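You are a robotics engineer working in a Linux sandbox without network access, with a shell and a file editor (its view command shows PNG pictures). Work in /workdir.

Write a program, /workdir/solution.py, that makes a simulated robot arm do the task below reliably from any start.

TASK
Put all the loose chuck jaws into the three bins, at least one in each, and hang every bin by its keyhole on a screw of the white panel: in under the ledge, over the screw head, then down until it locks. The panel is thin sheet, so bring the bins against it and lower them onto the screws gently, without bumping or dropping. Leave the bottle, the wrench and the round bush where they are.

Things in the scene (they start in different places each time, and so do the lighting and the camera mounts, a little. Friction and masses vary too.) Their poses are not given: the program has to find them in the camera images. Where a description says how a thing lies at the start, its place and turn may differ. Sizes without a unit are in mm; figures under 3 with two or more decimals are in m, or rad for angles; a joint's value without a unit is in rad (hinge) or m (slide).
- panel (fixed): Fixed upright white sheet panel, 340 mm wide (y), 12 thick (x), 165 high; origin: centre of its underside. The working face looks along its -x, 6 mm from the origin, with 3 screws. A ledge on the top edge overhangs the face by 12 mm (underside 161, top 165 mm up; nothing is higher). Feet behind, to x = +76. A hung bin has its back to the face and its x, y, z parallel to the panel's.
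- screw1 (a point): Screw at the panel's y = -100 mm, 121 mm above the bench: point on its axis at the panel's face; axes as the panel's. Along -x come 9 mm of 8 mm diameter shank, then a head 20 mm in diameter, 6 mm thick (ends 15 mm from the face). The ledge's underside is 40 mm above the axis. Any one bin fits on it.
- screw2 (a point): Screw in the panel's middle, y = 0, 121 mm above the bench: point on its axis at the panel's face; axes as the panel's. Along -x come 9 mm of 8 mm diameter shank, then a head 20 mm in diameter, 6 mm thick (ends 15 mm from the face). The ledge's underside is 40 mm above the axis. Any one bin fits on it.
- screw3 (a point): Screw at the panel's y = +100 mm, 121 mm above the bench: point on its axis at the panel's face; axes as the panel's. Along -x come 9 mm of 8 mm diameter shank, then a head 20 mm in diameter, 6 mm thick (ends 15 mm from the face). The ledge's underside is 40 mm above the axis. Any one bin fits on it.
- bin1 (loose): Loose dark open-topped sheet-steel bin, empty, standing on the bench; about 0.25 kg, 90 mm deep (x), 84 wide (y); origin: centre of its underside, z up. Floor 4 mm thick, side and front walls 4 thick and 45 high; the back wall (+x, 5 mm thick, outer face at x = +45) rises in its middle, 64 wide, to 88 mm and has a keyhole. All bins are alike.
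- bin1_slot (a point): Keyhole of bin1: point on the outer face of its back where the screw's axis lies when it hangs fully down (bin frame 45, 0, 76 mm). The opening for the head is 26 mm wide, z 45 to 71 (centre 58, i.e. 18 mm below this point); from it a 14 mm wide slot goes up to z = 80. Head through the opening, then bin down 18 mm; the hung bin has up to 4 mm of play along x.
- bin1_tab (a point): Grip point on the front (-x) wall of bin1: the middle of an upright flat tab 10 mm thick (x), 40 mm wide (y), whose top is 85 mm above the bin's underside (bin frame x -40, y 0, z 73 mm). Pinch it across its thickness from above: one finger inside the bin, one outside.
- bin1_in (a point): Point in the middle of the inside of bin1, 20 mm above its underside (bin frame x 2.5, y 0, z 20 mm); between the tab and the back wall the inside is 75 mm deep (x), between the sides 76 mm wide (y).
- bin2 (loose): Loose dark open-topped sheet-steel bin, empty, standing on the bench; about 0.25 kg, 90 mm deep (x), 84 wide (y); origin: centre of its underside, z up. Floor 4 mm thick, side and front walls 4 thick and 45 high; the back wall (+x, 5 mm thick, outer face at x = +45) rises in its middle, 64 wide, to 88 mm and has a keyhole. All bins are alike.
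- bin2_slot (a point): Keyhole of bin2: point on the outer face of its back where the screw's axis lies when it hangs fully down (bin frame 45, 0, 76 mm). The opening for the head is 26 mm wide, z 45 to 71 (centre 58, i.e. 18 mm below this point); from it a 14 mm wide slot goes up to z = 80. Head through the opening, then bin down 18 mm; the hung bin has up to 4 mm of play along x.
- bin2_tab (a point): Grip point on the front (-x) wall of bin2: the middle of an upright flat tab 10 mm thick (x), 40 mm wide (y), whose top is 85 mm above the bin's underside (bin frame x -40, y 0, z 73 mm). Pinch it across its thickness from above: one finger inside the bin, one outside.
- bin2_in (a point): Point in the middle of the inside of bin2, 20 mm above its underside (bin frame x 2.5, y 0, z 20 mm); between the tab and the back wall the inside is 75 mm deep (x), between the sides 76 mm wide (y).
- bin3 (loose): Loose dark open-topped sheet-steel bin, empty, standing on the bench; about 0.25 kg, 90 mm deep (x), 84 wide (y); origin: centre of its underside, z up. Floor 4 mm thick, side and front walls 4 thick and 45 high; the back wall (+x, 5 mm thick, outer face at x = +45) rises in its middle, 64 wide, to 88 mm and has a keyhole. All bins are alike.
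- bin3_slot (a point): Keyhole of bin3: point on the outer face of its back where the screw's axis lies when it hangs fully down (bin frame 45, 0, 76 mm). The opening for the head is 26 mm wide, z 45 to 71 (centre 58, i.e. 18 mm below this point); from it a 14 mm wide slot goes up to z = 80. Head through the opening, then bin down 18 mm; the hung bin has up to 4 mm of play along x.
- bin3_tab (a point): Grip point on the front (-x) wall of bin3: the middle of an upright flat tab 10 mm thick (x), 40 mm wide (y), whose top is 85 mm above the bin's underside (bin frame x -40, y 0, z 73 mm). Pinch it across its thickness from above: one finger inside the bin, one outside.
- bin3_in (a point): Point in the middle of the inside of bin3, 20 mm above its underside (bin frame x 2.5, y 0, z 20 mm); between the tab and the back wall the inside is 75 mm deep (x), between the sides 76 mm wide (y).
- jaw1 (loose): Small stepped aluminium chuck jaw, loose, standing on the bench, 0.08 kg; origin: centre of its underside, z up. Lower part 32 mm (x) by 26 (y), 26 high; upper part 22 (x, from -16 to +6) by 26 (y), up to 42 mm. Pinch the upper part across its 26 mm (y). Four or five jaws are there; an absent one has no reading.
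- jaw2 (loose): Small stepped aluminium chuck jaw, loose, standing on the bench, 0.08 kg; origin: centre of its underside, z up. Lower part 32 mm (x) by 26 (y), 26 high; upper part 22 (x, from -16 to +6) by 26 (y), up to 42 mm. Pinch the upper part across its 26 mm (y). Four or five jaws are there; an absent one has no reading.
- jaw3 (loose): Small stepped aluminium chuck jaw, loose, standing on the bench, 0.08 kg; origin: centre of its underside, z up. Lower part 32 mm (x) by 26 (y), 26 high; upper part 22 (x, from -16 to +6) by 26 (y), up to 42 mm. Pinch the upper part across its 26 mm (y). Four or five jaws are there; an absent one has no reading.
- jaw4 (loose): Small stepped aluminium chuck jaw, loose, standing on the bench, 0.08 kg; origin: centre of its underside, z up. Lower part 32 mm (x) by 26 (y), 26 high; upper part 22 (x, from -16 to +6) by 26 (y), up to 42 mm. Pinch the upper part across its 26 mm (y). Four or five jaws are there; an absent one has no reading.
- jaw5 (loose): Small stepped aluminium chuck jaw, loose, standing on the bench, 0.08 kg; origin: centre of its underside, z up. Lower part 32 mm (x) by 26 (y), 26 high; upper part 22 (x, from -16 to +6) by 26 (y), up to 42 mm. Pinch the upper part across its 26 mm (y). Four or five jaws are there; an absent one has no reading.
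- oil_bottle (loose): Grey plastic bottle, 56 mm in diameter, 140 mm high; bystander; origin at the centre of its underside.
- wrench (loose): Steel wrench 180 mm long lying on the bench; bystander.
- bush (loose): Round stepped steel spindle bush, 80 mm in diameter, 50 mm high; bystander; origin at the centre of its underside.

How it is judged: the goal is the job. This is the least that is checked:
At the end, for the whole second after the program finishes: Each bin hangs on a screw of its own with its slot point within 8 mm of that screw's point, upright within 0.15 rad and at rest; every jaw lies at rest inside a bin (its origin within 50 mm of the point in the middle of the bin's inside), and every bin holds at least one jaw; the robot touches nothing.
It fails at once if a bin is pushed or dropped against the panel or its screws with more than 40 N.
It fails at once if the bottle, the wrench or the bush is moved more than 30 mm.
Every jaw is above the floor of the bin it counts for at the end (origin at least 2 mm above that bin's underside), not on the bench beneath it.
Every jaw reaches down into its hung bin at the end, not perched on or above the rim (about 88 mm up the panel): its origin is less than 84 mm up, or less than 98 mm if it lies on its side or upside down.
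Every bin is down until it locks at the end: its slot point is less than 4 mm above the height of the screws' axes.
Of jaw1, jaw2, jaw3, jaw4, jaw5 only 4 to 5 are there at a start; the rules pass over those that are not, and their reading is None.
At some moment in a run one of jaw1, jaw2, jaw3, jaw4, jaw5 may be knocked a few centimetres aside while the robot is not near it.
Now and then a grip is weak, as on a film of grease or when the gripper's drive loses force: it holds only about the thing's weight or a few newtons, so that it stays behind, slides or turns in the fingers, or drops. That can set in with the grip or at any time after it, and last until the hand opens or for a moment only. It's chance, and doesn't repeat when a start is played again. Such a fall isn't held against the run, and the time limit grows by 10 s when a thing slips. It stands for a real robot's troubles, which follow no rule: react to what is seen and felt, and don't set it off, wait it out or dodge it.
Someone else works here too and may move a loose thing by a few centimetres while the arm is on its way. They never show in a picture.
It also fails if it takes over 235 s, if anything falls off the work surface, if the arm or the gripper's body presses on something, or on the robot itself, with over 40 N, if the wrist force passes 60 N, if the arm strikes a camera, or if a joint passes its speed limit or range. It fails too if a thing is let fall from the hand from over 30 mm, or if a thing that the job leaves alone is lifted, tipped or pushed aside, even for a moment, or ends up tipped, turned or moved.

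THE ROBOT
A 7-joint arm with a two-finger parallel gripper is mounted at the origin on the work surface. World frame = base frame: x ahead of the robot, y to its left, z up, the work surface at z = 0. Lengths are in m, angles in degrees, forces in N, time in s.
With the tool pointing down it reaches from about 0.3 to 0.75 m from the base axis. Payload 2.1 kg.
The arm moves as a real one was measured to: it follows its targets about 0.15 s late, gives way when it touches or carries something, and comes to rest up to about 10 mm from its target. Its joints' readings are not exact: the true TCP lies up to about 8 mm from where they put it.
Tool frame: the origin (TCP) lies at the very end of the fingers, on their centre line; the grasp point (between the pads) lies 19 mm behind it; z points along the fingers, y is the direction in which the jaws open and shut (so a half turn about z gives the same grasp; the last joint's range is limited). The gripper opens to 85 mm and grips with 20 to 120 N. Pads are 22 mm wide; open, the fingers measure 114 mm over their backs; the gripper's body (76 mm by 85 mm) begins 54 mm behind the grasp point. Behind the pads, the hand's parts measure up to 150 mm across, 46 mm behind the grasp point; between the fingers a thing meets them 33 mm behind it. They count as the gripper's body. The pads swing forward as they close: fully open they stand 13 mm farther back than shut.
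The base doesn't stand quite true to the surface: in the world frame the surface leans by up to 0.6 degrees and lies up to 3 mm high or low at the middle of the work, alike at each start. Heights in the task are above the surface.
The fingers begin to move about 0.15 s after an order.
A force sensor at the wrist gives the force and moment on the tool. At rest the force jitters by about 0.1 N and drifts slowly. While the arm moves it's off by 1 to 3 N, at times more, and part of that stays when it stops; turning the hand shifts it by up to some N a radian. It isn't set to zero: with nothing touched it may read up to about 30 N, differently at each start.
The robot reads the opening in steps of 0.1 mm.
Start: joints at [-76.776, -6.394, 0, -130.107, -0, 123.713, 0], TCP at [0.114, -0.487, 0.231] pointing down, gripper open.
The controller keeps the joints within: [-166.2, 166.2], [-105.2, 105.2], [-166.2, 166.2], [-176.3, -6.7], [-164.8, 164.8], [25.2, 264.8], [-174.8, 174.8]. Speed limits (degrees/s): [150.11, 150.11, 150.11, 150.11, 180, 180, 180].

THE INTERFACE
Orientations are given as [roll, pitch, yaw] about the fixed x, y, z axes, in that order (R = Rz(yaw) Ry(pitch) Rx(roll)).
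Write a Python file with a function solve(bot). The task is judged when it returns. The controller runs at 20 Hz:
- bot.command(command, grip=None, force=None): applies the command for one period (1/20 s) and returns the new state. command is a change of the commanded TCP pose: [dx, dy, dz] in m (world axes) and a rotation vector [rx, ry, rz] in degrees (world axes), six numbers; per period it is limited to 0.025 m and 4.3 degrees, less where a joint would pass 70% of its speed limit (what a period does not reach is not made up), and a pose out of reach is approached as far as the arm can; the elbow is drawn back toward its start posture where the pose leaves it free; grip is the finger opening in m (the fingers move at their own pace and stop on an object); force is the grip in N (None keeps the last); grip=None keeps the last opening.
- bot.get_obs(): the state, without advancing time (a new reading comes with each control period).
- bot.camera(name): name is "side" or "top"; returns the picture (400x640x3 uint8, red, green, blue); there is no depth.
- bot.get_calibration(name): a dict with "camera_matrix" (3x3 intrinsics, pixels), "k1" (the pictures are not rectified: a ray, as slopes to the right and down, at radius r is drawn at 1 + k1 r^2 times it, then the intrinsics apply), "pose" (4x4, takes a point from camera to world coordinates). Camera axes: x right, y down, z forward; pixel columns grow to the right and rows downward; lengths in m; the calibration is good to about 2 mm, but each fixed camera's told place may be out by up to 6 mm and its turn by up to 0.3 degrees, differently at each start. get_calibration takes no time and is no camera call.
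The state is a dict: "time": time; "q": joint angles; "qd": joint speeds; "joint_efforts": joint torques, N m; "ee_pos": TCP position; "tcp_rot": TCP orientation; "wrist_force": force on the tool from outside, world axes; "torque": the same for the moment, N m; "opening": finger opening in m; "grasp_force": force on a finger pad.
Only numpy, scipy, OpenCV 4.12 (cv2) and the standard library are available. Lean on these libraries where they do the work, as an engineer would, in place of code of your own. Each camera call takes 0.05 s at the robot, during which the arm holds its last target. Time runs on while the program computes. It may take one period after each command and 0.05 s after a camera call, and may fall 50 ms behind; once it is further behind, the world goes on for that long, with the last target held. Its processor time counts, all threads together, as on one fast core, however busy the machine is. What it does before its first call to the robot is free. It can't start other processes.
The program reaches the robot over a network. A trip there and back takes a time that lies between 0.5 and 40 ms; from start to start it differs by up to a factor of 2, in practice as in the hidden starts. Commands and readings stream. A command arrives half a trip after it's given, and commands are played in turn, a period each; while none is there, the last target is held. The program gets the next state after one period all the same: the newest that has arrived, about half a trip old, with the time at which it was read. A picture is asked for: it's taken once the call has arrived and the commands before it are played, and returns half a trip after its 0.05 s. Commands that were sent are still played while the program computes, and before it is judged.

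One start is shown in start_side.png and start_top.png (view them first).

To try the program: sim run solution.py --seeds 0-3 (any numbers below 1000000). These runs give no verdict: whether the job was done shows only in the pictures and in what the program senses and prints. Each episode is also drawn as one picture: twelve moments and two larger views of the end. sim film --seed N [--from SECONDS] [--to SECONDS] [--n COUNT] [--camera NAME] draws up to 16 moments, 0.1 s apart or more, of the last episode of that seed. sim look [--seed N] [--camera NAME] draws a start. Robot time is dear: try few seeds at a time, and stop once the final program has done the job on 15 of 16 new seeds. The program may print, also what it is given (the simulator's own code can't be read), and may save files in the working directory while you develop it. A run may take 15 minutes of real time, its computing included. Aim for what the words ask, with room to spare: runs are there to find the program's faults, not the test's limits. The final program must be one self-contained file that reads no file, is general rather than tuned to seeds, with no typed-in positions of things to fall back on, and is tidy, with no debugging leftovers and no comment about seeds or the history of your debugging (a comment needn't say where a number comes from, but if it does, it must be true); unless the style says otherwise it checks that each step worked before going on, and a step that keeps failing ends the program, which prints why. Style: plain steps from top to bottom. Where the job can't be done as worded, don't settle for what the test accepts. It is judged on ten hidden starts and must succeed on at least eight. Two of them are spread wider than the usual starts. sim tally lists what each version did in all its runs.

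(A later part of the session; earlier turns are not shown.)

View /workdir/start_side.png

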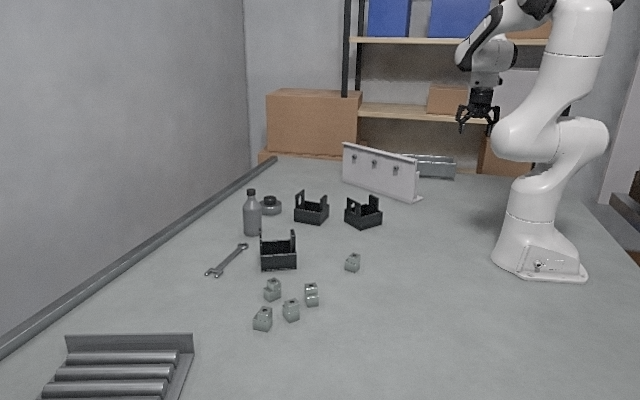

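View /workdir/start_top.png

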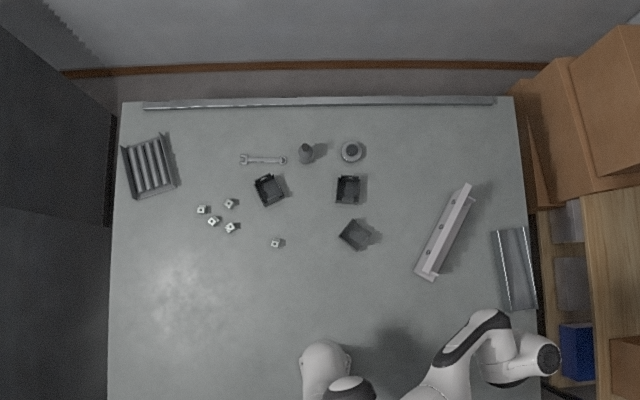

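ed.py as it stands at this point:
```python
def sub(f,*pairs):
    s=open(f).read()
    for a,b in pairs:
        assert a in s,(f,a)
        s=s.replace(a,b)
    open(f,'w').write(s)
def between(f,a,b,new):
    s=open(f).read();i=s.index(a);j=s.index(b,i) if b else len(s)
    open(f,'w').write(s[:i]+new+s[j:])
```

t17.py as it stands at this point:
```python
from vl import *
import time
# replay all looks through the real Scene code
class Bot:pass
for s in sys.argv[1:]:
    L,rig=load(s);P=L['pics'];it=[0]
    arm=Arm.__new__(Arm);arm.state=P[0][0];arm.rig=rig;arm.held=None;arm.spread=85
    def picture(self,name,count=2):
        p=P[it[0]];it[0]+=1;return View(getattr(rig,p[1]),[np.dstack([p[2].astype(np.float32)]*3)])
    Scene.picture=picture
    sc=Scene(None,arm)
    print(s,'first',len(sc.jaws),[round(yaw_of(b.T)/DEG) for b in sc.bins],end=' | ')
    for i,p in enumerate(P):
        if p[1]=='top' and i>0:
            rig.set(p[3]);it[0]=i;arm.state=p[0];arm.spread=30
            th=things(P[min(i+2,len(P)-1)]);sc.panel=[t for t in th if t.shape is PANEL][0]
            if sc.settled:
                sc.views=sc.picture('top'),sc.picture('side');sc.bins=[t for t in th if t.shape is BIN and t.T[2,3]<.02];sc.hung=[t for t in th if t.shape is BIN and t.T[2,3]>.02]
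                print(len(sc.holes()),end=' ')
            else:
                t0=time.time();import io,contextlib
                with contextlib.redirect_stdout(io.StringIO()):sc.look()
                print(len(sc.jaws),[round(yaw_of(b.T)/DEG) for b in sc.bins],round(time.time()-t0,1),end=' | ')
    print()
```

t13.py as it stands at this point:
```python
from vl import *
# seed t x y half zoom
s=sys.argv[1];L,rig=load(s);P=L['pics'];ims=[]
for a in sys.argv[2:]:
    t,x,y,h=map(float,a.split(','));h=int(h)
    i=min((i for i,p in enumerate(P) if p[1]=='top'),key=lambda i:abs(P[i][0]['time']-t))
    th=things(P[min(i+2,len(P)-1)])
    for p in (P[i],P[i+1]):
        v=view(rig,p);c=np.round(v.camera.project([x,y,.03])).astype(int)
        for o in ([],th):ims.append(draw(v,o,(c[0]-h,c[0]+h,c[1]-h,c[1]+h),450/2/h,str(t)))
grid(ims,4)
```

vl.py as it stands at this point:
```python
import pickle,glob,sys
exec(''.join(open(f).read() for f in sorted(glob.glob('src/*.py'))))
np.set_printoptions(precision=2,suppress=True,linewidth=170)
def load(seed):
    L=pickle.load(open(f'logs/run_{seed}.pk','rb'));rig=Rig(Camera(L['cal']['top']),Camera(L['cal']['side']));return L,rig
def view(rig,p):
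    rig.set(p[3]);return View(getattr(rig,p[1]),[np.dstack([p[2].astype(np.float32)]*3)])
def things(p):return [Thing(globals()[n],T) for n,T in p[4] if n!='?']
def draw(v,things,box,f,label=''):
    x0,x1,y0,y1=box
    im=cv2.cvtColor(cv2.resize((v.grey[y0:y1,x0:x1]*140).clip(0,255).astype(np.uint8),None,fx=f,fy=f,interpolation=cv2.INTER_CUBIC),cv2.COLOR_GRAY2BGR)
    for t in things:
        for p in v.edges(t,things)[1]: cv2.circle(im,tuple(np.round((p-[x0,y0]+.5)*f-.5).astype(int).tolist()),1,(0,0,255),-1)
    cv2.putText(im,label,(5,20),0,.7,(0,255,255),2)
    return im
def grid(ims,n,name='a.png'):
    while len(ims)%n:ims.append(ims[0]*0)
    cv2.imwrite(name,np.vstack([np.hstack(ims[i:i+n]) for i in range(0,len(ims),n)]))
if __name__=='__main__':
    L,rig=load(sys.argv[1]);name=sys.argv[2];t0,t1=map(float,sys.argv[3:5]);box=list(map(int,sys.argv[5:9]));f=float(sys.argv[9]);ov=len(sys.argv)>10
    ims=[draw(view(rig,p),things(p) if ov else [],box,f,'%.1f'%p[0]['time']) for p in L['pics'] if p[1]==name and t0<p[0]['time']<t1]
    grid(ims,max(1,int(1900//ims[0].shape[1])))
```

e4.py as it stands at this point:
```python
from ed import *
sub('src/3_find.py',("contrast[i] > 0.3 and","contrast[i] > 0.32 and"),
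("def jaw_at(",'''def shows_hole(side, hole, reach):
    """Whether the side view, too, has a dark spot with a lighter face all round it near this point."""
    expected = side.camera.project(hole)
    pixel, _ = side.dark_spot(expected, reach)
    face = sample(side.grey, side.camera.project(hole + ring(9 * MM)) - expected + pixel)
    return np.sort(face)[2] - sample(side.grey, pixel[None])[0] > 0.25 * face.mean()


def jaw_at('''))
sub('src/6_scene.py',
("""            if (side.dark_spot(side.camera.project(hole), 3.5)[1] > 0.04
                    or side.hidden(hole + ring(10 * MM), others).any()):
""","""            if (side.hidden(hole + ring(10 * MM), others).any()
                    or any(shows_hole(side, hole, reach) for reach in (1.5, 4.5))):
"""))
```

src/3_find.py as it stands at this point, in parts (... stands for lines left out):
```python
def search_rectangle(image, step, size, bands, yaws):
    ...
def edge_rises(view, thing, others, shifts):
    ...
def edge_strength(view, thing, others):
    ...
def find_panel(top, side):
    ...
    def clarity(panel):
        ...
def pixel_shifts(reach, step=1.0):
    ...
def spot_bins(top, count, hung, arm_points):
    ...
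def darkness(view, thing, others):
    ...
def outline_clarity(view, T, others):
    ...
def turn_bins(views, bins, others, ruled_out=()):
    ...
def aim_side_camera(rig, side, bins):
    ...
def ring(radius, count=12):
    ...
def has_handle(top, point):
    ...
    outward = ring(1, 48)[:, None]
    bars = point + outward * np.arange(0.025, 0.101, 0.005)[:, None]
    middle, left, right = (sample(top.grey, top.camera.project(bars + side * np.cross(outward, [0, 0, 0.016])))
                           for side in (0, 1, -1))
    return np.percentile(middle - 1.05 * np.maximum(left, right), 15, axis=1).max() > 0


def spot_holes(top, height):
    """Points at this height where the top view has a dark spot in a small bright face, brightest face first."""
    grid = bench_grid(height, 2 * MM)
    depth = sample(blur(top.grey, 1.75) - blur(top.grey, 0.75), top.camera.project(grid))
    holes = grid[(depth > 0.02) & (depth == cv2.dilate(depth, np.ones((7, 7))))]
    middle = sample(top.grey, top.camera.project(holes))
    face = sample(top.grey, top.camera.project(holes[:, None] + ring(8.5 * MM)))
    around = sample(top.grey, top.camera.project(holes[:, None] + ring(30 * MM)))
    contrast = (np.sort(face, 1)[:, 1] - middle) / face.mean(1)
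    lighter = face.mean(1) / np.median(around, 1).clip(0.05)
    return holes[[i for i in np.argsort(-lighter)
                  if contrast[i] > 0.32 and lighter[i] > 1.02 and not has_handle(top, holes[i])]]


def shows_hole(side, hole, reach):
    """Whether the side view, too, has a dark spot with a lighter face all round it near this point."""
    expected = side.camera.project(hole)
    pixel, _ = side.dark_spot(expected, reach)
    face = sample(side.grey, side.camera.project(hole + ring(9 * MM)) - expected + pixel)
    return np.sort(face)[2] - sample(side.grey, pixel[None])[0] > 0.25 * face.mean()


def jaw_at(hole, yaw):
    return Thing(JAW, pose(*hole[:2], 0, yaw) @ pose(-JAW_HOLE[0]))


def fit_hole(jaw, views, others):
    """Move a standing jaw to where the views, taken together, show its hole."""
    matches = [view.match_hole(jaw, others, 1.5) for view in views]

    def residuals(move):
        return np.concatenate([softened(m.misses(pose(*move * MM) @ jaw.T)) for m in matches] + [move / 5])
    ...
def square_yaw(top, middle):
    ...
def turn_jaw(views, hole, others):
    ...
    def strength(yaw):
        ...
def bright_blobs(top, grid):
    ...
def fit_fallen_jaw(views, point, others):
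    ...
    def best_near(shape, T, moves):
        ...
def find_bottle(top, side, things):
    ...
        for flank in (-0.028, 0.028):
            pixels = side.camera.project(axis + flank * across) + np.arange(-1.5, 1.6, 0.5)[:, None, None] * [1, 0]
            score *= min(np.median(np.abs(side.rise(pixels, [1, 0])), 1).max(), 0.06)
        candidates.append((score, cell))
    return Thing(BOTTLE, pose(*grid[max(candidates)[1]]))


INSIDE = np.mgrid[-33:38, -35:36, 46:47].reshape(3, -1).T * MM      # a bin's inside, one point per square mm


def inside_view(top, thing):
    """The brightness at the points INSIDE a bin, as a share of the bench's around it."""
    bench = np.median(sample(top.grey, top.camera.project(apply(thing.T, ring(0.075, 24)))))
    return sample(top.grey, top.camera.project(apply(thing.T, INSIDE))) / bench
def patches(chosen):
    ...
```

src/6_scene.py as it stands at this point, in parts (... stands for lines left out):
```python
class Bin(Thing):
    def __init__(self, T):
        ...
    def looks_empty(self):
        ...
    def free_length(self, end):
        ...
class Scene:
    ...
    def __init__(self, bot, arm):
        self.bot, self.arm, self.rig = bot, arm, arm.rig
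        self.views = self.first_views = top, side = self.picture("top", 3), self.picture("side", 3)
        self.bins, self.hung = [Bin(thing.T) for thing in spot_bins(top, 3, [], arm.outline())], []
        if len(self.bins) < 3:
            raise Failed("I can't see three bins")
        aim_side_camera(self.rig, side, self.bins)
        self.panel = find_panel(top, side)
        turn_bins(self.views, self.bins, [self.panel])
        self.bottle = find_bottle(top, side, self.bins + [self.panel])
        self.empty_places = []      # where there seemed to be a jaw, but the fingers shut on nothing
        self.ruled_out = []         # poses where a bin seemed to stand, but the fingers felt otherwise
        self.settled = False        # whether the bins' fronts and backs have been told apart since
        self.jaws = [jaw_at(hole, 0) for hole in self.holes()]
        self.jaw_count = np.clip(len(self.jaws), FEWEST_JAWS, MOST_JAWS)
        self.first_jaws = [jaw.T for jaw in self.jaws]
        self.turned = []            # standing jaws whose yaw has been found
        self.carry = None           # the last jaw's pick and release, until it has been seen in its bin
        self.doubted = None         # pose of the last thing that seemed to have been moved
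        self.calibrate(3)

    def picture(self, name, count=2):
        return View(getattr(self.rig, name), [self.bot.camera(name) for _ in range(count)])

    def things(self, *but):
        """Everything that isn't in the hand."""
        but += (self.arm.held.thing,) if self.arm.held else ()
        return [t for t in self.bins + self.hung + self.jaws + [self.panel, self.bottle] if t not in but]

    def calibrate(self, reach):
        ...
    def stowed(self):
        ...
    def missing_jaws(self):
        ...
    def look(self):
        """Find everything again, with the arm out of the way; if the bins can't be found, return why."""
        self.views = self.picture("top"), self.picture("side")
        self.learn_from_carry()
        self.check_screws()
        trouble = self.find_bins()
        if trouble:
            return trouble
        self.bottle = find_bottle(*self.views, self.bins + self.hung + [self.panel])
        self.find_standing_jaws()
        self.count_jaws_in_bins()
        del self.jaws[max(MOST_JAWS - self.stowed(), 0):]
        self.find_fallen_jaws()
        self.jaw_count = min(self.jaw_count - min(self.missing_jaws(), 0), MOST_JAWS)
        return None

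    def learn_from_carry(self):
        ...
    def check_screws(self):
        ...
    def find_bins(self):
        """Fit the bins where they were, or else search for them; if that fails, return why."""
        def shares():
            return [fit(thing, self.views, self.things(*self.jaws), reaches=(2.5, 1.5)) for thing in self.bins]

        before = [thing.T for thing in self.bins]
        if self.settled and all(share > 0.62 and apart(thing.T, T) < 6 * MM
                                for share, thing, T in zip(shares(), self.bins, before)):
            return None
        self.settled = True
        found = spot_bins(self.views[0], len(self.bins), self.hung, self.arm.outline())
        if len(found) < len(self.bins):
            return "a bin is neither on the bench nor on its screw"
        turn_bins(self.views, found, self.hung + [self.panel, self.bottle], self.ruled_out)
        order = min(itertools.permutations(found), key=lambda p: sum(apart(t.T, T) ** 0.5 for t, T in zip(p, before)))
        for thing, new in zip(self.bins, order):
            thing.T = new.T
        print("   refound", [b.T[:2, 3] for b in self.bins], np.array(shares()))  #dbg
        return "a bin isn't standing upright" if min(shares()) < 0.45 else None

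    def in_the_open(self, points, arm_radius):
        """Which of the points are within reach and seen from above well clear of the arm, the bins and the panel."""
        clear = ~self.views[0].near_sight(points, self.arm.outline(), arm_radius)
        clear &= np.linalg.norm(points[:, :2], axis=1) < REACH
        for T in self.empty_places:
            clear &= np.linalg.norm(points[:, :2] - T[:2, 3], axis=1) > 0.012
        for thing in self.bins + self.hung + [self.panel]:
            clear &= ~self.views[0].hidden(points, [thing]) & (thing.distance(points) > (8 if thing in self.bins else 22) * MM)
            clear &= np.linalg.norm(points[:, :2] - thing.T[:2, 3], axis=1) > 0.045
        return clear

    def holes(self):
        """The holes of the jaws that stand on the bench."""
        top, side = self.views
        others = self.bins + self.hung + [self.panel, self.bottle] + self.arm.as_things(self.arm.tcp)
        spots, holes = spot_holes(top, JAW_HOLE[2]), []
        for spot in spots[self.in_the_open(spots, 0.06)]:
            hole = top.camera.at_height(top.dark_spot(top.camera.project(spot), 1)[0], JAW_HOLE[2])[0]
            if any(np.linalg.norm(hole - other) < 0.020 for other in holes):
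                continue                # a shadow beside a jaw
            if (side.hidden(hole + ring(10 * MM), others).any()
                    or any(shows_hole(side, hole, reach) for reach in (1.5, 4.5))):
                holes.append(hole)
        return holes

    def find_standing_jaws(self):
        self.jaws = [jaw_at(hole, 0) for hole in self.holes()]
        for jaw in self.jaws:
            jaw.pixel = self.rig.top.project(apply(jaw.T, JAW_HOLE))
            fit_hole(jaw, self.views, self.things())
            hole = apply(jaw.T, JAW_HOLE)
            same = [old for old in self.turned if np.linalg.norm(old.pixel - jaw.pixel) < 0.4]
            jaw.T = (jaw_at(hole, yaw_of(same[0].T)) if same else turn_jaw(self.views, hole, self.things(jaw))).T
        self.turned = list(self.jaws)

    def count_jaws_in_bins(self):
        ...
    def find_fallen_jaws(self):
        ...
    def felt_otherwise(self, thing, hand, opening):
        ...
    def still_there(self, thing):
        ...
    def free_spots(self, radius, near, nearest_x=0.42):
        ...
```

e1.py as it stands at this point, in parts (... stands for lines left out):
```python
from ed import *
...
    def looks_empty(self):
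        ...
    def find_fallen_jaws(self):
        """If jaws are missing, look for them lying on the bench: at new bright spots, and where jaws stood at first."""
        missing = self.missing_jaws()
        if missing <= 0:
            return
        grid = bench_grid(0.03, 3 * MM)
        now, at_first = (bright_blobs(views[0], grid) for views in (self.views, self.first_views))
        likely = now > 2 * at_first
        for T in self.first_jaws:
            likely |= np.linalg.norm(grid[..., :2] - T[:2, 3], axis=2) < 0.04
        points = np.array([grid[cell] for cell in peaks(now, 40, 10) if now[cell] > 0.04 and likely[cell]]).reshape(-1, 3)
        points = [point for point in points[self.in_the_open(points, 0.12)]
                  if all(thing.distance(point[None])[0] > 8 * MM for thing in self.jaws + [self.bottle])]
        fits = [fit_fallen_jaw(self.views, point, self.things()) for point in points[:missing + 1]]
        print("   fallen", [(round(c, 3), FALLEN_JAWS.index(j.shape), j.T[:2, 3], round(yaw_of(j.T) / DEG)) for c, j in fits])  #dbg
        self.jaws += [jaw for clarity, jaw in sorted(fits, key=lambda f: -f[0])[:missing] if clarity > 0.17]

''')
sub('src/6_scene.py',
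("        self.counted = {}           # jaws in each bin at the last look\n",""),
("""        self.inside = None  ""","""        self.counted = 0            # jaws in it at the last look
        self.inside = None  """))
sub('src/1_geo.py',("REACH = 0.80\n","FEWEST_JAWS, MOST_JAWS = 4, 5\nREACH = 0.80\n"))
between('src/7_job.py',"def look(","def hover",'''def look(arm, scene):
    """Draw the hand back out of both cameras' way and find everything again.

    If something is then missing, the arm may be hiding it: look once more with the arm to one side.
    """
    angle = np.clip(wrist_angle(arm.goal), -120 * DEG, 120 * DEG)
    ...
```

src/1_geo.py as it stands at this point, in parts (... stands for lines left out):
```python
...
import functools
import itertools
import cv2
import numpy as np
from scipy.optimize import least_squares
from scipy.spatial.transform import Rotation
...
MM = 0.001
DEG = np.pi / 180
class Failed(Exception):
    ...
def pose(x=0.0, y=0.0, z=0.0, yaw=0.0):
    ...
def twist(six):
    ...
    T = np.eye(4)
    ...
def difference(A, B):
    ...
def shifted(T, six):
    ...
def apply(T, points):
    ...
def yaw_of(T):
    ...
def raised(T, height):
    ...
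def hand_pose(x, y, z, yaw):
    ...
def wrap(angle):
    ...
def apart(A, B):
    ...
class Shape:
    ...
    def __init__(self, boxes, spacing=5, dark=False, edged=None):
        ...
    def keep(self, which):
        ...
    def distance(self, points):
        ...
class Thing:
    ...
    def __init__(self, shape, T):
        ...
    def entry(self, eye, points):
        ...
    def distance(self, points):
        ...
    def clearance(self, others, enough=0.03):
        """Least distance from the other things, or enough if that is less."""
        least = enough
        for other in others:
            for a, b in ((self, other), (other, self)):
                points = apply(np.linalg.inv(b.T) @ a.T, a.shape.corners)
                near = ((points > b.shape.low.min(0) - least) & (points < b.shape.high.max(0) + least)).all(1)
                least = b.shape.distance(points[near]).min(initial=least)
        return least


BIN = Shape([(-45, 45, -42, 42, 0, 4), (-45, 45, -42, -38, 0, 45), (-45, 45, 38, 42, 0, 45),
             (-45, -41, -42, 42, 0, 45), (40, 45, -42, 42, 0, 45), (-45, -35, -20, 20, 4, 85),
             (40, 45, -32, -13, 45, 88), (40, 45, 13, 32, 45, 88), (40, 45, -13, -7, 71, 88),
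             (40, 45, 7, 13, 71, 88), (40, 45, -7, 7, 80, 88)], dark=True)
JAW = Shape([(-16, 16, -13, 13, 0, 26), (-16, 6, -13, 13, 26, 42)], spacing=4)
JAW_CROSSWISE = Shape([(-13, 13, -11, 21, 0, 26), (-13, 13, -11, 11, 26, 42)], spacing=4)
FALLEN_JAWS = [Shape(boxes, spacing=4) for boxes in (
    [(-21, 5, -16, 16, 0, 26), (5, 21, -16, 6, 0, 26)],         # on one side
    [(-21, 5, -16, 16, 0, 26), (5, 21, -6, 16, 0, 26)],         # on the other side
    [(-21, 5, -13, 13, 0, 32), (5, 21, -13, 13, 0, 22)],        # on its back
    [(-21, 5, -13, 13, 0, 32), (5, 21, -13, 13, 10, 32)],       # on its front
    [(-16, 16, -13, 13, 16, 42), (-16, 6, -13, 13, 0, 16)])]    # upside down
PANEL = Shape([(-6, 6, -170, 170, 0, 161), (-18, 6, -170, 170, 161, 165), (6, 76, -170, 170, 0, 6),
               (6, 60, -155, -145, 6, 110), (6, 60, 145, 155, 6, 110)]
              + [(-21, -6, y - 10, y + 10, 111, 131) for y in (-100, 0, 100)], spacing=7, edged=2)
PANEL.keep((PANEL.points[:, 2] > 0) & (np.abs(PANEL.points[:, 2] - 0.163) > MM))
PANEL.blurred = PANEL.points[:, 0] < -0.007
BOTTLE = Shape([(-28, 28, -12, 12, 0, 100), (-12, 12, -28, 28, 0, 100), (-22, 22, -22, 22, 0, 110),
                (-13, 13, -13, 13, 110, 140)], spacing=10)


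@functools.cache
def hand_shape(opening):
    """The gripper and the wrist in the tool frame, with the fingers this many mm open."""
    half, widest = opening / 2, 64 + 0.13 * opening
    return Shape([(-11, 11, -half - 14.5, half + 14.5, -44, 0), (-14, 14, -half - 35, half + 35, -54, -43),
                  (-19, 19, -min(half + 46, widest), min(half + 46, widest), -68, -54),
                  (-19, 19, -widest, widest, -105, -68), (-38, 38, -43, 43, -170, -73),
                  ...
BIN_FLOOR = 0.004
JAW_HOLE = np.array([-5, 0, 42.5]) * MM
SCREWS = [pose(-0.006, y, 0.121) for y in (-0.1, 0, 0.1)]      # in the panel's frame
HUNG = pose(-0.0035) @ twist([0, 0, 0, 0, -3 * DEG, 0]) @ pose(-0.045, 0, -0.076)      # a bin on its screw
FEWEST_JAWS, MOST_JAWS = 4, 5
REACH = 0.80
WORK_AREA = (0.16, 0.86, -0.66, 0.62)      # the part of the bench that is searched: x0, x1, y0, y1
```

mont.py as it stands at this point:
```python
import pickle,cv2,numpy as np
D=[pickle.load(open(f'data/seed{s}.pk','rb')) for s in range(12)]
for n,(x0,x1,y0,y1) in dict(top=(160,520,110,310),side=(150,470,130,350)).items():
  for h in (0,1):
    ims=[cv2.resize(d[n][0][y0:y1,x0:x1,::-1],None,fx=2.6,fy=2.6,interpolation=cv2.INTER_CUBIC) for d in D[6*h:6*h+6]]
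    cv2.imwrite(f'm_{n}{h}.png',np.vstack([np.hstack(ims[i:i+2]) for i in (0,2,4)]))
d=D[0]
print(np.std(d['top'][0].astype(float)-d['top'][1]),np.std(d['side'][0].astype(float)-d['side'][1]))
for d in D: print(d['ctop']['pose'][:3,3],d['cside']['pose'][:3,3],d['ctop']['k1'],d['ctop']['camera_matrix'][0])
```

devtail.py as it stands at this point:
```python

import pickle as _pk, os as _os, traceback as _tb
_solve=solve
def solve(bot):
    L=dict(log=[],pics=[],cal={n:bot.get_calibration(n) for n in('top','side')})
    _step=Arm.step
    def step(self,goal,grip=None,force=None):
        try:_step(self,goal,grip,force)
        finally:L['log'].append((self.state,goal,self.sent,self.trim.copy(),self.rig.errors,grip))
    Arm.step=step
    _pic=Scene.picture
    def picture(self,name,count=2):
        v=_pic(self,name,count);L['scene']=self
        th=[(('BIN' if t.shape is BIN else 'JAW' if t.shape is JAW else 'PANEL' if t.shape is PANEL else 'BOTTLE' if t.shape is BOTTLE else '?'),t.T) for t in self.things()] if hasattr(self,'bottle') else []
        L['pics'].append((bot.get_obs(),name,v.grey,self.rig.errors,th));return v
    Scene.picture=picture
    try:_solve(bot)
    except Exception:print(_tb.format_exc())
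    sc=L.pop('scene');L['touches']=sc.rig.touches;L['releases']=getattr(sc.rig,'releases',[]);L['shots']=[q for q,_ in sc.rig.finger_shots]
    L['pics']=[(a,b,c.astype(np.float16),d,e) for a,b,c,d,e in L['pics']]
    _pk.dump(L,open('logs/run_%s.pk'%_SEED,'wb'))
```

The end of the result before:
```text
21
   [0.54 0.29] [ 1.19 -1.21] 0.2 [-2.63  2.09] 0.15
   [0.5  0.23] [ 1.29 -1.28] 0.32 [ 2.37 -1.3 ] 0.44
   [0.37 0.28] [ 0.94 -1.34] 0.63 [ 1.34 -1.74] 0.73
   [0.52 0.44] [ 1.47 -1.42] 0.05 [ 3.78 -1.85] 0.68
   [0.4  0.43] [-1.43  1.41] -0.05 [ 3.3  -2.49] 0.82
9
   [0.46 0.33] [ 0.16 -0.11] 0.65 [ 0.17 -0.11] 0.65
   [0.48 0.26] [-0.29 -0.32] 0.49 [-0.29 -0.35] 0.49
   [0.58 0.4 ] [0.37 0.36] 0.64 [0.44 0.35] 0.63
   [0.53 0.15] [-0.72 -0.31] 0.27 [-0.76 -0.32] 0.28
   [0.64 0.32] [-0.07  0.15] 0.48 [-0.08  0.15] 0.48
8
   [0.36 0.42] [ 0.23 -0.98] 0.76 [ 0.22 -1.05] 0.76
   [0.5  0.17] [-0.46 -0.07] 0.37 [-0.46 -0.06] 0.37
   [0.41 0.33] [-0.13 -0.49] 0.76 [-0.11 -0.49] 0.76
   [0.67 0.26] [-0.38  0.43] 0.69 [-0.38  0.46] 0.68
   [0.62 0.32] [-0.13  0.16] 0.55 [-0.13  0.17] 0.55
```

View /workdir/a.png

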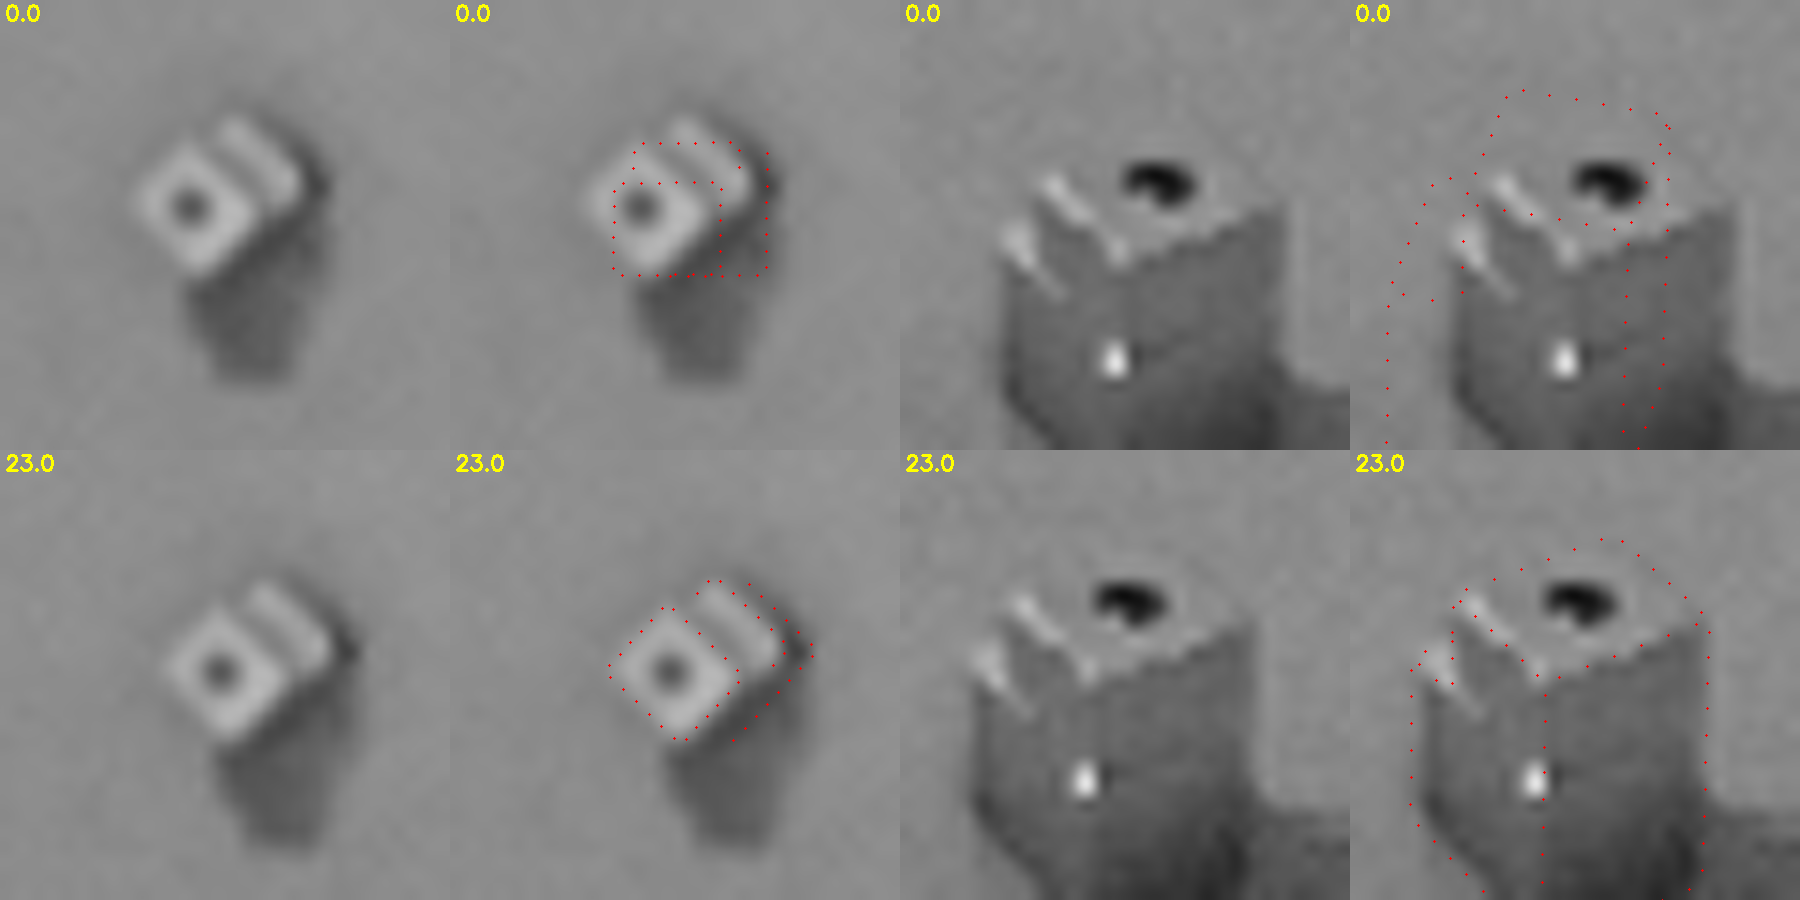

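```bash
cd /workdir; export OMP_NUM_THREADS=1; cat > e5.py <<'E'
from ed import *
sub('src/3_find.py',
('''    """Points at this height where the top view has a dark spot in a small bright face, brightest face first."""''',
'''    """Points at this height where the top view has a dark spot in a small bright face, brightest face first.

    Also returns which of them are beyond doubt.
    """'''),
("""    return holes[[i for i in np.argsort(-lighter)
                  if contrast[i] > 0.32 and lighter[i] > 1.02 and not has_handle(top, holes[i])]]
""","""    found = [i for i in np.argsort(-lighter)
             if contrast[i] > 0.3 and lighter[i] > 1.02 and not has_handle(top, holes[i])]
    return holes[found], ((contrast > 0.47) & (lighter > 1.2))[found]
"""),("> 0.25 * face.mean()","> 0.22 * face.mean()"))
sub('src/6_scene.py',
("""        spots, holes = spot_holes(top, JAW_HOLE[2]), []
        for spot in spots[self.in_the_open(spots, 0.06)]:
""","""        (spots, certain), holes = spot_holes(top, JAW_HOLE[2]), []
        for spot, sure in itertools.compress(zip(spots, certain), self.in_the_open(spots, 0.06)):
"""),
("if (side.hidden(hole + ring(10 * MM), others).any()\n","if (sure or side.hidden(hole + ring(10 * MM), others).any()\n"))
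E
python e5.py; python t17.py 2 9 21 22 23; ls *.py data; python - <<'E'
import pickle
d=pickle.load(open('data/seed0.pk','rb'));print(type(d), d.keys() if hasattr(d,'keys') else len(d))
E
```

```text
2 first 4 [-113, 150, -32] | 4 [-114, 149, -33] 3.1 | 4 4 3 2 1 0 0 0 1 
9 first 5 [60, -130, -18] | 5 [59, -130, -18] 2.7 | 4 4 3 2 1 1 
21 first 5 [81, 26, -51] | 5 [81, -154, -51] 2.4 | 4 3 2 1 0 0 0 0 0 0 0 
22 first 5 [35, 47, 107] | 5 [35, 47, 107] 1.8 | 4 3 3 3 2 1 1 0 0 0 
23 first 4 [118, -44, -165] | 5 [118, -44, -165] 2.3 | 4 3 2 2 1 0 0 0 0 0 0 0 0 0 
a1.py
a2.py
cal.py
devtail.py
e1.py
e2.py
e3.py
e4.py
e5.py
ed.py
exp1.py
exp2.py
exp3.py
exp3_main.py
grab.py
id.py
inb.py
kin.py
mont.py
t1.py
t10.py
t11.py
t12.py
t13.py
t14.py
t15.py
t16.py
t17.py
t18.py
t2.py
t3.py
t4.py
t5.py
t6.py
t7.py
t8.py
t9.py
tiptail.py
tr.py
v1.py
v2.py
v3.py
v4.py
vl.py

data:
seed0.pk
seed1.pk
seed10.pk
seed11.pk
seed2.pk
seed3.pk
seed4.pk
seed5.pk
seed6.pk
seed7.pk
seed8.pk
seed9.pk
<class 'dict'> dict_keys(['obs', 'top', 'ctop', 'side', 'cside'])
```

```bash
cd /workdir; export OMP_NUM_THREADS=1; python t13.py 23 22,.74,-.09,30 125,.73,-.12,30; cp a.png b.png;  python t13.py 2 46,.59,.42,15 46,.42,.33,20; cat grab.py
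```

View /workdir/b.png

View /workdir/a.png

```text
import numpy as np, cv2, pickle, time, os
def solve(bot):
    o=bot.get_obs()
    d={'obs':o}
    for n in ('top','side'):
        d[n]=[bot.camera(n) for _ in range(3)]
        d["c"+n]=bot.get_calibration(n)
    k=len(os.listdir('data'))
    pickle.dump(d,open('data/s%d_%d.pkl'%(k,int(abs(o['wrist_force'][0])*1000)),'wb'))
```

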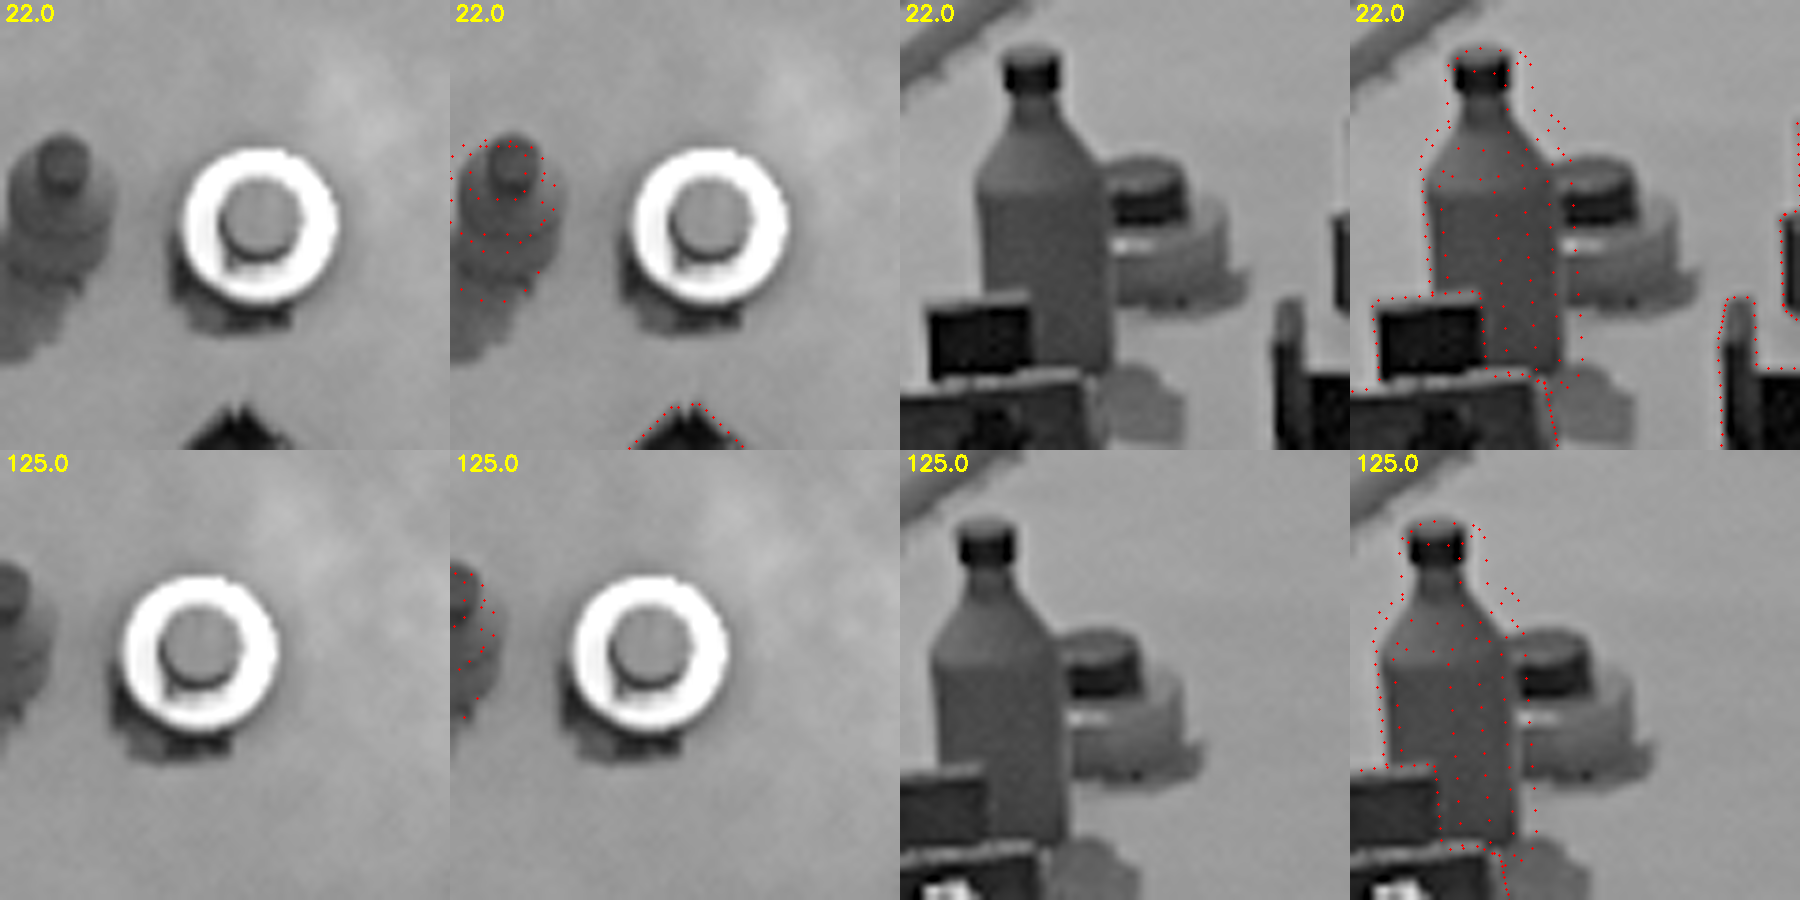

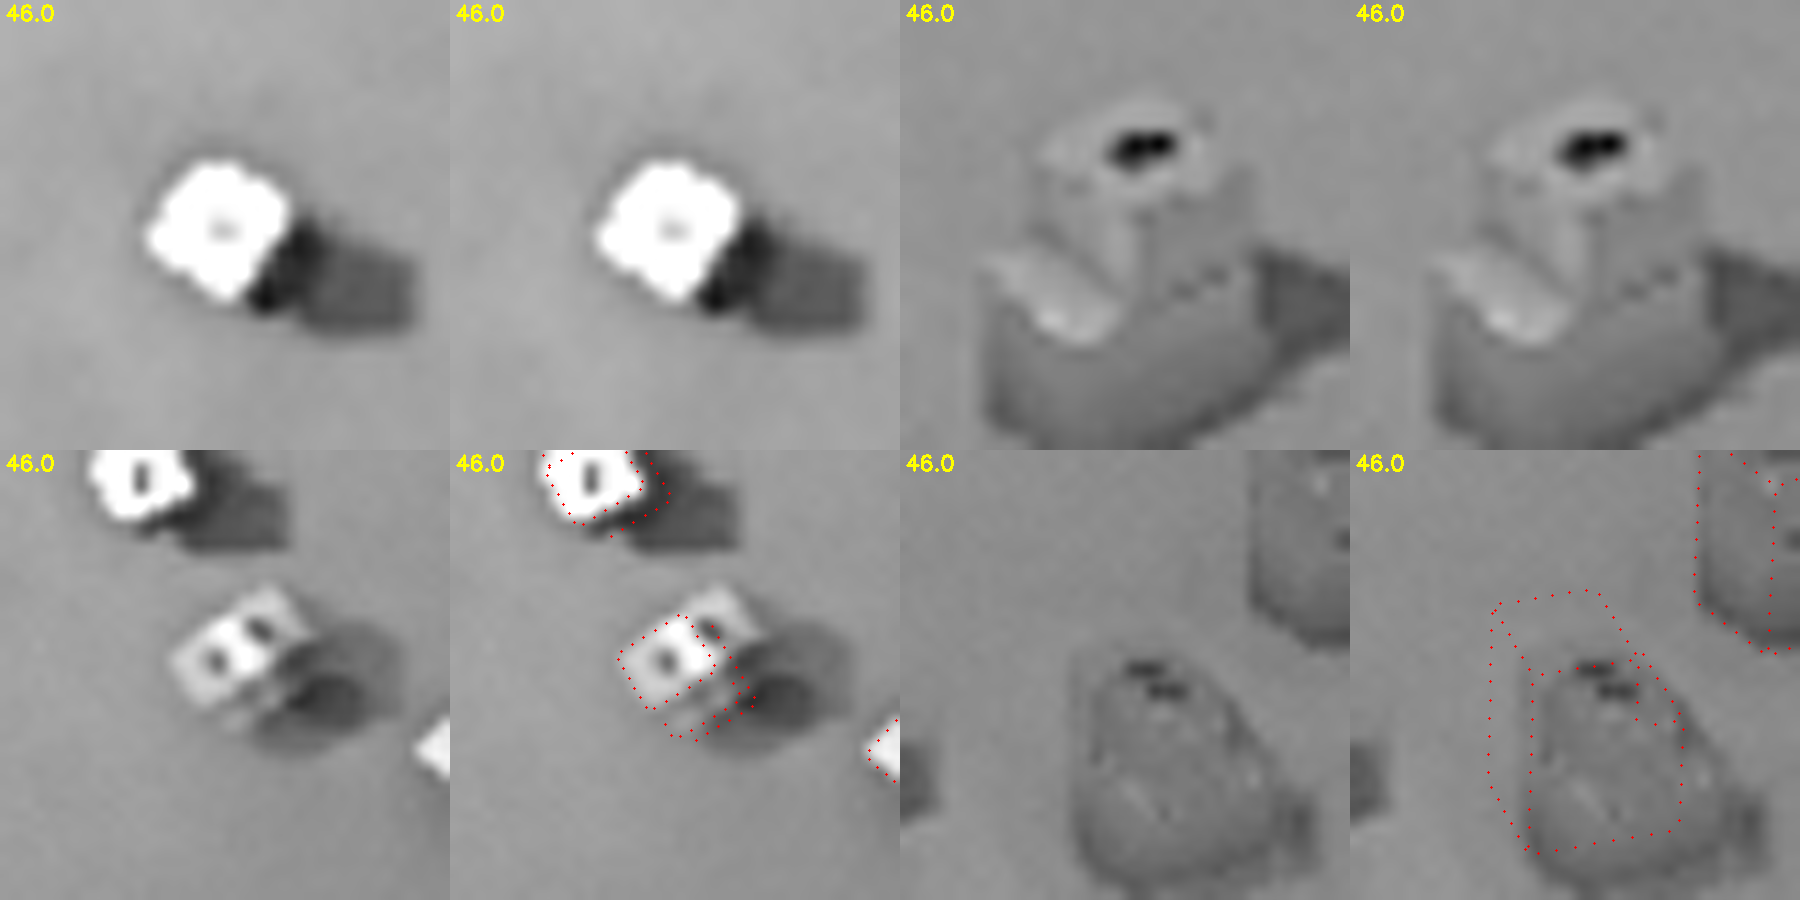

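```bash
cd /workdir; export OMP_NUM_THREADS=1; for s in $(seq 30 53); do sed "s/^    k=len.*//; s#open('data/s.*#open('data/seed$s.pk','wb'))#" grab.py > g_$s.py; done; seq 30 53 | xargs -P4 -I{} sh -c 'sim run g_{}.py --seeds {} | head -1; rm g_{}.py' ; ls data | wc -l
```

```bash
cd /workdir; export OMP_NUM_THREADS=1; cat > e6.py <<'E'
from ed import *
between('src/3_find.py',"def spot_holes","def jaw_at",'''def spot_holes(top, height):
    """Points at this height where the top view has a dark spot in a small bright face, and the spots' contrasts.

    The brightest face comes first.
    """
    grid = bench_grid(height, 2 * MM)
    depth = sample(blur(top.grey, 1.75) - blur(top.grey, 0.75), top.camera.project(grid))
    holes = grid[(depth > 0.02) & (depth == cv2.dilate(depth, np.ones((7, 7))))]
    middle = sample(top.grey, top.camera.project(holes))
    face = sample(top.grey, top.camera.project(holes[:, None] + ring(8.5 * MM)))
    around = sample(top.grey, top.camera.project(holes[:, None] + ring(30 * MM)))
    contrast = (np.sort(face, 1)[:, 1] - middle) / face.mean(1)
    lighter = face.mean(1) / np.median(around, 1).clip(0.05)
    found = [i for i in np.argsort(-lighter)
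             if contrast[i] > 0.15 and lighter[i] > 1.02 and not has_handle(top, holes[i])]
    return holes[found], contrast[found]


def hole_contrast(side, hole, reach):
    """The contrast, against the face all round it, of the dark spot near this point in the side view."""
    expected = side.camera.project(hole)
    pixel, _ = side.dark_spot(expected, reach)
    face = sample(side.grey, side.camera.project(hole + ring(9 * MM)) - expected + pixel)
    return (np.sort(face)[2] - sample(side.grey, pixel[None])[0]) / face.mean()


''')
sub('src/3_find.py',("INSIDE = np.mgrid",'''def find_bush(top):
    """The bush, from the two circles of its outline in the top view."""
    step = 2.5 * MM
    x, y = np.mgrid[-20:21, -20:21] * step
    score = 1
    for radius, height in (0.040, 0.030), (0.021, 0.050):
        along_x, along_y = np.gradient(blur(sample(top.grey, top.camera.project(bench_grid(height, step))), 0.7))
        slope = along_x + 1j * along_y
        edges = slope ** 2 / (np.abs(slope) ** 2 + 0.02 ** 2)
        band = np.exp(-0.5 * ((np.hypot(x, y) - radius) / 0.002) ** 2)
        circle = band / band.sum() * np.exp(2j * np.arctan2(y, x))
        score = score * sum(cv2.filter2D(np.float32(part(edges)), -1, np.float32(part(circle)))
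                            for part in (np.real, np.imag)).clip(0)
    print(np.array([score[c] for c in peaks(score, 2, 16)]), end=" ")  #dbg
    return Thing(BUSH, pose(*bench_grid(0, step)[peaks(score, 1, 0)[0]]))


INSIDE = np.mgrid'''))
sub('src/1_geo.py',("""spacing=10)

""","""spacing=10)
BUSH = Shape([(-40, 40, -17, 17, 0, 30), (-17, 17, -40, 40, 0, 30), (-30, 30, -30, 30, 0, 30),
              (-20, 20, -20, 20, 30, 50)], spacing=10)

"""))
between('src/6_scene.py',"    def holes","    def find_standing_jaws",'''    def holes(self, reach):
        """The holes of the jaws that stand on the bench; the side view may show them up to reach pixels off."""
        top, side = self.views
        others = self.bins + self.hung + self.left_alone() + self.arm.as_things(self.arm.tcp)
        (spots, contrasts), holes = spot_holes(top, JAW_HOLE[2]), []
        for spot, from_above in itertools.compress(zip(spots, contrasts), self.in_the_open(spots, 0.06)):
            hole = top.camera.at_height(top.dark_spot(top.camera.project(spot), 1)[0], JAW_HOLE[2])[0]
            if any(np.linalg.norm(hole - other) < 0.020 for other in holes):
                continue                # a shadow beside a jaw
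            from_the_side = max(hole_contrast(side, hole, 1.5), hole_contrast(side, hole, reach))
            if side.hidden(hole + ring(10 * MM), others).any():
                from_the_side = max(from_the_side, 0.33)
            if from_above + from_the_side > 0.5: self.ev = getattr(self, "ev", []) + [(hole, from_above, from_the_side)]  #dbg
            if from_above + from_the_side > 0.68:
                holes.append(hole)
        return holes

''')
sub('src/6_scene.py',
("""        self.empty_places = []  ""","""        self.bush = find_bush(top)
        self.empty_places = []  """),
("""for hole in self.holes()]
        self.jaw_count""","""for hole in self.holes(4.5)]
        self.jaw_count"""),
("for hole in self.holes()]","for hole in self.holes(2)]"),
("""    def things(self, *but):""","""    def left_alone(self):
        return [self.panel, self.bottle, self.bush]

    def things(self, *but):"""),
("self.jaws + [self.panel, self.bottle] if t","self.jaws + self.left_alone() if t"),
("self.hung + [self.panel, self.bottle], self.ruled_out","self.hung + self.left_alone(), self.ruled_out"),
("""        self.find_standing_jaws()
""","""        self.bush = find_bush(self.views[0])
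        self.find_standing_jaws()
"""),
("""        for T in self.empty_places:
""","""        clear &= np.linalg.norm(points[:, :2] - self.bush.T[:2, 3], axis=1) > 0.048
        for T in self.empty_places:
"""),
("well clear of the arm, the bins and the panel","well clear of the arm and the larger things"))
E
python e6.py; sed -i "s/'BOTTLE' if t.shape is BOTTLE/'BOTTLE' if t.shape is BOTTLE else 'BUSH' if t.shape is BUSH/; s/hasattr(self,'bottle')/hasattr(self,'jaws')/" devtail.py
cat > t19.py <<'E'
from vl import *
import time
ims=[]
for s in sys.argv[1:]:
    d=pickle.load(open(f'data/seed{s}.pk','rb'));rig=Rig(Camera(d['ctop']),Camera(d['cside']))
    arm=Arm.__new__(Arm);arm.state=d['obs'];arm.rig=rig;arm.held=None;arm.spread=85
    Scene.picture=lambda self,name,count=2:View(getattr(rig,name),d[name])
    print(s,end=' ');sc=Scene(None,arm);y=[yaw_of(b.T) for b in sc.bins];n=len(sc.jaws);sc.ev=[]
    import io,contextlib
    with contextlib.redirect_stdout(io.StringIO()):sc.calibrate(1.5);tr=sc.look()
    print(n,len(sc.jaws),tr,[round(wrap(yaw_of(b.T)-a)/DEG) for a,b in zip(y,sc.bins)],'panel',sc.panel.T[:2,3],round(yaw_of(sc.panel.T)/DEG),[np.r_[h[:2],a,b] for h,a,b in sc.ev if a+b<.9])
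    top,side=sc.views
    ims.append(np.vstack([draw(top,sc.things(),(170,470,110,290),2.1,s),draw(side,sc.things(),(170,470,110,290),2.1)]))
for k in range(0,len(ims),6):grid(ims[k:k+6],3,f'm{k//6}.png')
E
python t19.py $(seq 30 53) 1 4 10 11
```

```text
seed 32: ran (1.69 s)
seed 33: ran (1.69 s)
seed 31: ran (1.68 s)
seed 30: ran (1.7 s)
seed 34: ran (1.68 s)
seed 35: ran (1.67 s)
seed 36: ran (1.72 s)
seed 37: ran (1.67 s)
seed 38: ran (1.67 s)
seed 39: ran (1.67 s)
seed 40: ran (1.7 s)
seed 41: ran (1.7 s)
seed 42: ran (1.67 s)
seed 43: ran (1.68 s)
seed 44: ran (1.71 s)
seed 45: ran (1.67 s)
seed 46: ran (1.68 s)
seed 47: ran (1.67 s)
seed 48: ran (1.7 s)
seed 49: ran (1.67 s)
seed 50: ran (1.68 s)
seed 51: ran (1.67 s)
seed 52: ran (1.68 s)
seed 53: ran (1.68 s)
36
```

```text
30 [0.58 0.12] 4 4 None [0, -1, 0] panel [ 0.41 -0.34] -121 []
31 [0.73 0.11] 5 5 None [0, 0, 0] panel [ 0.45 -0.34] -99 []
32 [0.65 0.13] 5 5 None [0, 0, 0] panel [ 0.4  -0.41] -142 []
33 [0.51 0.15] 5 5 None [0, 0, 0] panel [ 0.4  -0.36] -125 []
34 [0.6  0.08] 3 3 None [0, 0, 0] panel [ 0.51 -0.26] -112 [array([0.56, 0.39, 0.45, 0.18])]
35 [0.54 0.09] 4 4 None [0, 0, 0] panel [ 0.59 -0.21] -90 []
36 [0.71 0.12] 4 4 None [91, 0, 0] panel [ 0.51 -0.24] -76 []
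37 [0.12 0.12] 5 5 None [0, 0, 0] panel [ 0.6  -0.21] -66 []
38 [0.71 0.09] 5 5 None [0, 0, 0] panel [ 0.51 -0.23] -114 []
39 [0.77 0.14] 5 5 None [0, 0, 0] panel [ 0.42 -0.33] -106 []
40 [0.46 0.11] 5 5 None [0, 0, 0] panel [ 0.41 -0.39] -101 []
41 [0.77 0.11] 4 4 a bin isn't standing upright [0, 0, 92] panel [ 0.55 -0.2 ] -86 []
42 [0.68 0.1 ] 5 5 None [0, 0, 0] panel [ 0.46 -0.37] -98 [array([0.64, 0.23, 0.54, 0.3 ])]
43 [0.35 0.12] 5 5 None [0, 0, 0] panel [ 0.48 -0.4 ] -86 []
44 [0.64 0.13] 5 5 None [0, 0, 0] panel [ 0.5  -0.28] -104 []
45 [0.37 0.1 ] 4 4 None [0, 0, 0] panel [ 0.43 -0.4 ] -111 []
46 [0.32 0.11] 4 4 None [0, 0, 0] panel [ 0.45 -0.36] -98 []
47 [0.69 0.11] 4 4 None [1, 0, 0] panel [ 0.49 -0.21] -124 []
48 [0.47 0.1 ] 4 4 None [0, -1, 0] panel [ 0.54 -0.23] -102 [array([0.45, 0.1 , 0.54, 0.32])]
49 [0.53 0.1 ] 4 4 None [0, 0, 0] panel [ 0.55 -0.23] -82 []
50 [0.77 0.11] 4 4 None [0, -1, -88] panel [ 0.48 -0.38] -98 []
51 [0.61 0.15] 5 5 None [0, 0, 0] panel [ 0.45 -0.31] -112 []
52 [0.58 0.15] 4 4 None [0, 0, 0] panel [ 0.44 -0.39] -135 []
53 [0.54 0.11] 4 4 None [0, 1, 0] panel [ 0.5 -0.3] -89 []
1 [0.46 0.13] 5 5 None [1, 0, 0] panel [ 0.42 -0.32] -105 [array([0.38, 0.32, 0.39, 0.33]), array([0.51, 0.3 , 0.43, 0.39])]
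4 [0.48 0.13] 4 4 None [0, 0, 0] panel [ 0.47 -0.28] -108 []
10 [0.32 0.12] 4 4 None [0, 0, 0] panel [ 0.48 -0.3 ] -130 [array([0.48, 0.32, 0.48, 0.41]), array([0.55, 0.29, 0.45, 0.38])]
11 [0.57 0.08] 4 4 None [0, 0, 0] panel [ 0.47 -0.3 ] -105 []
```

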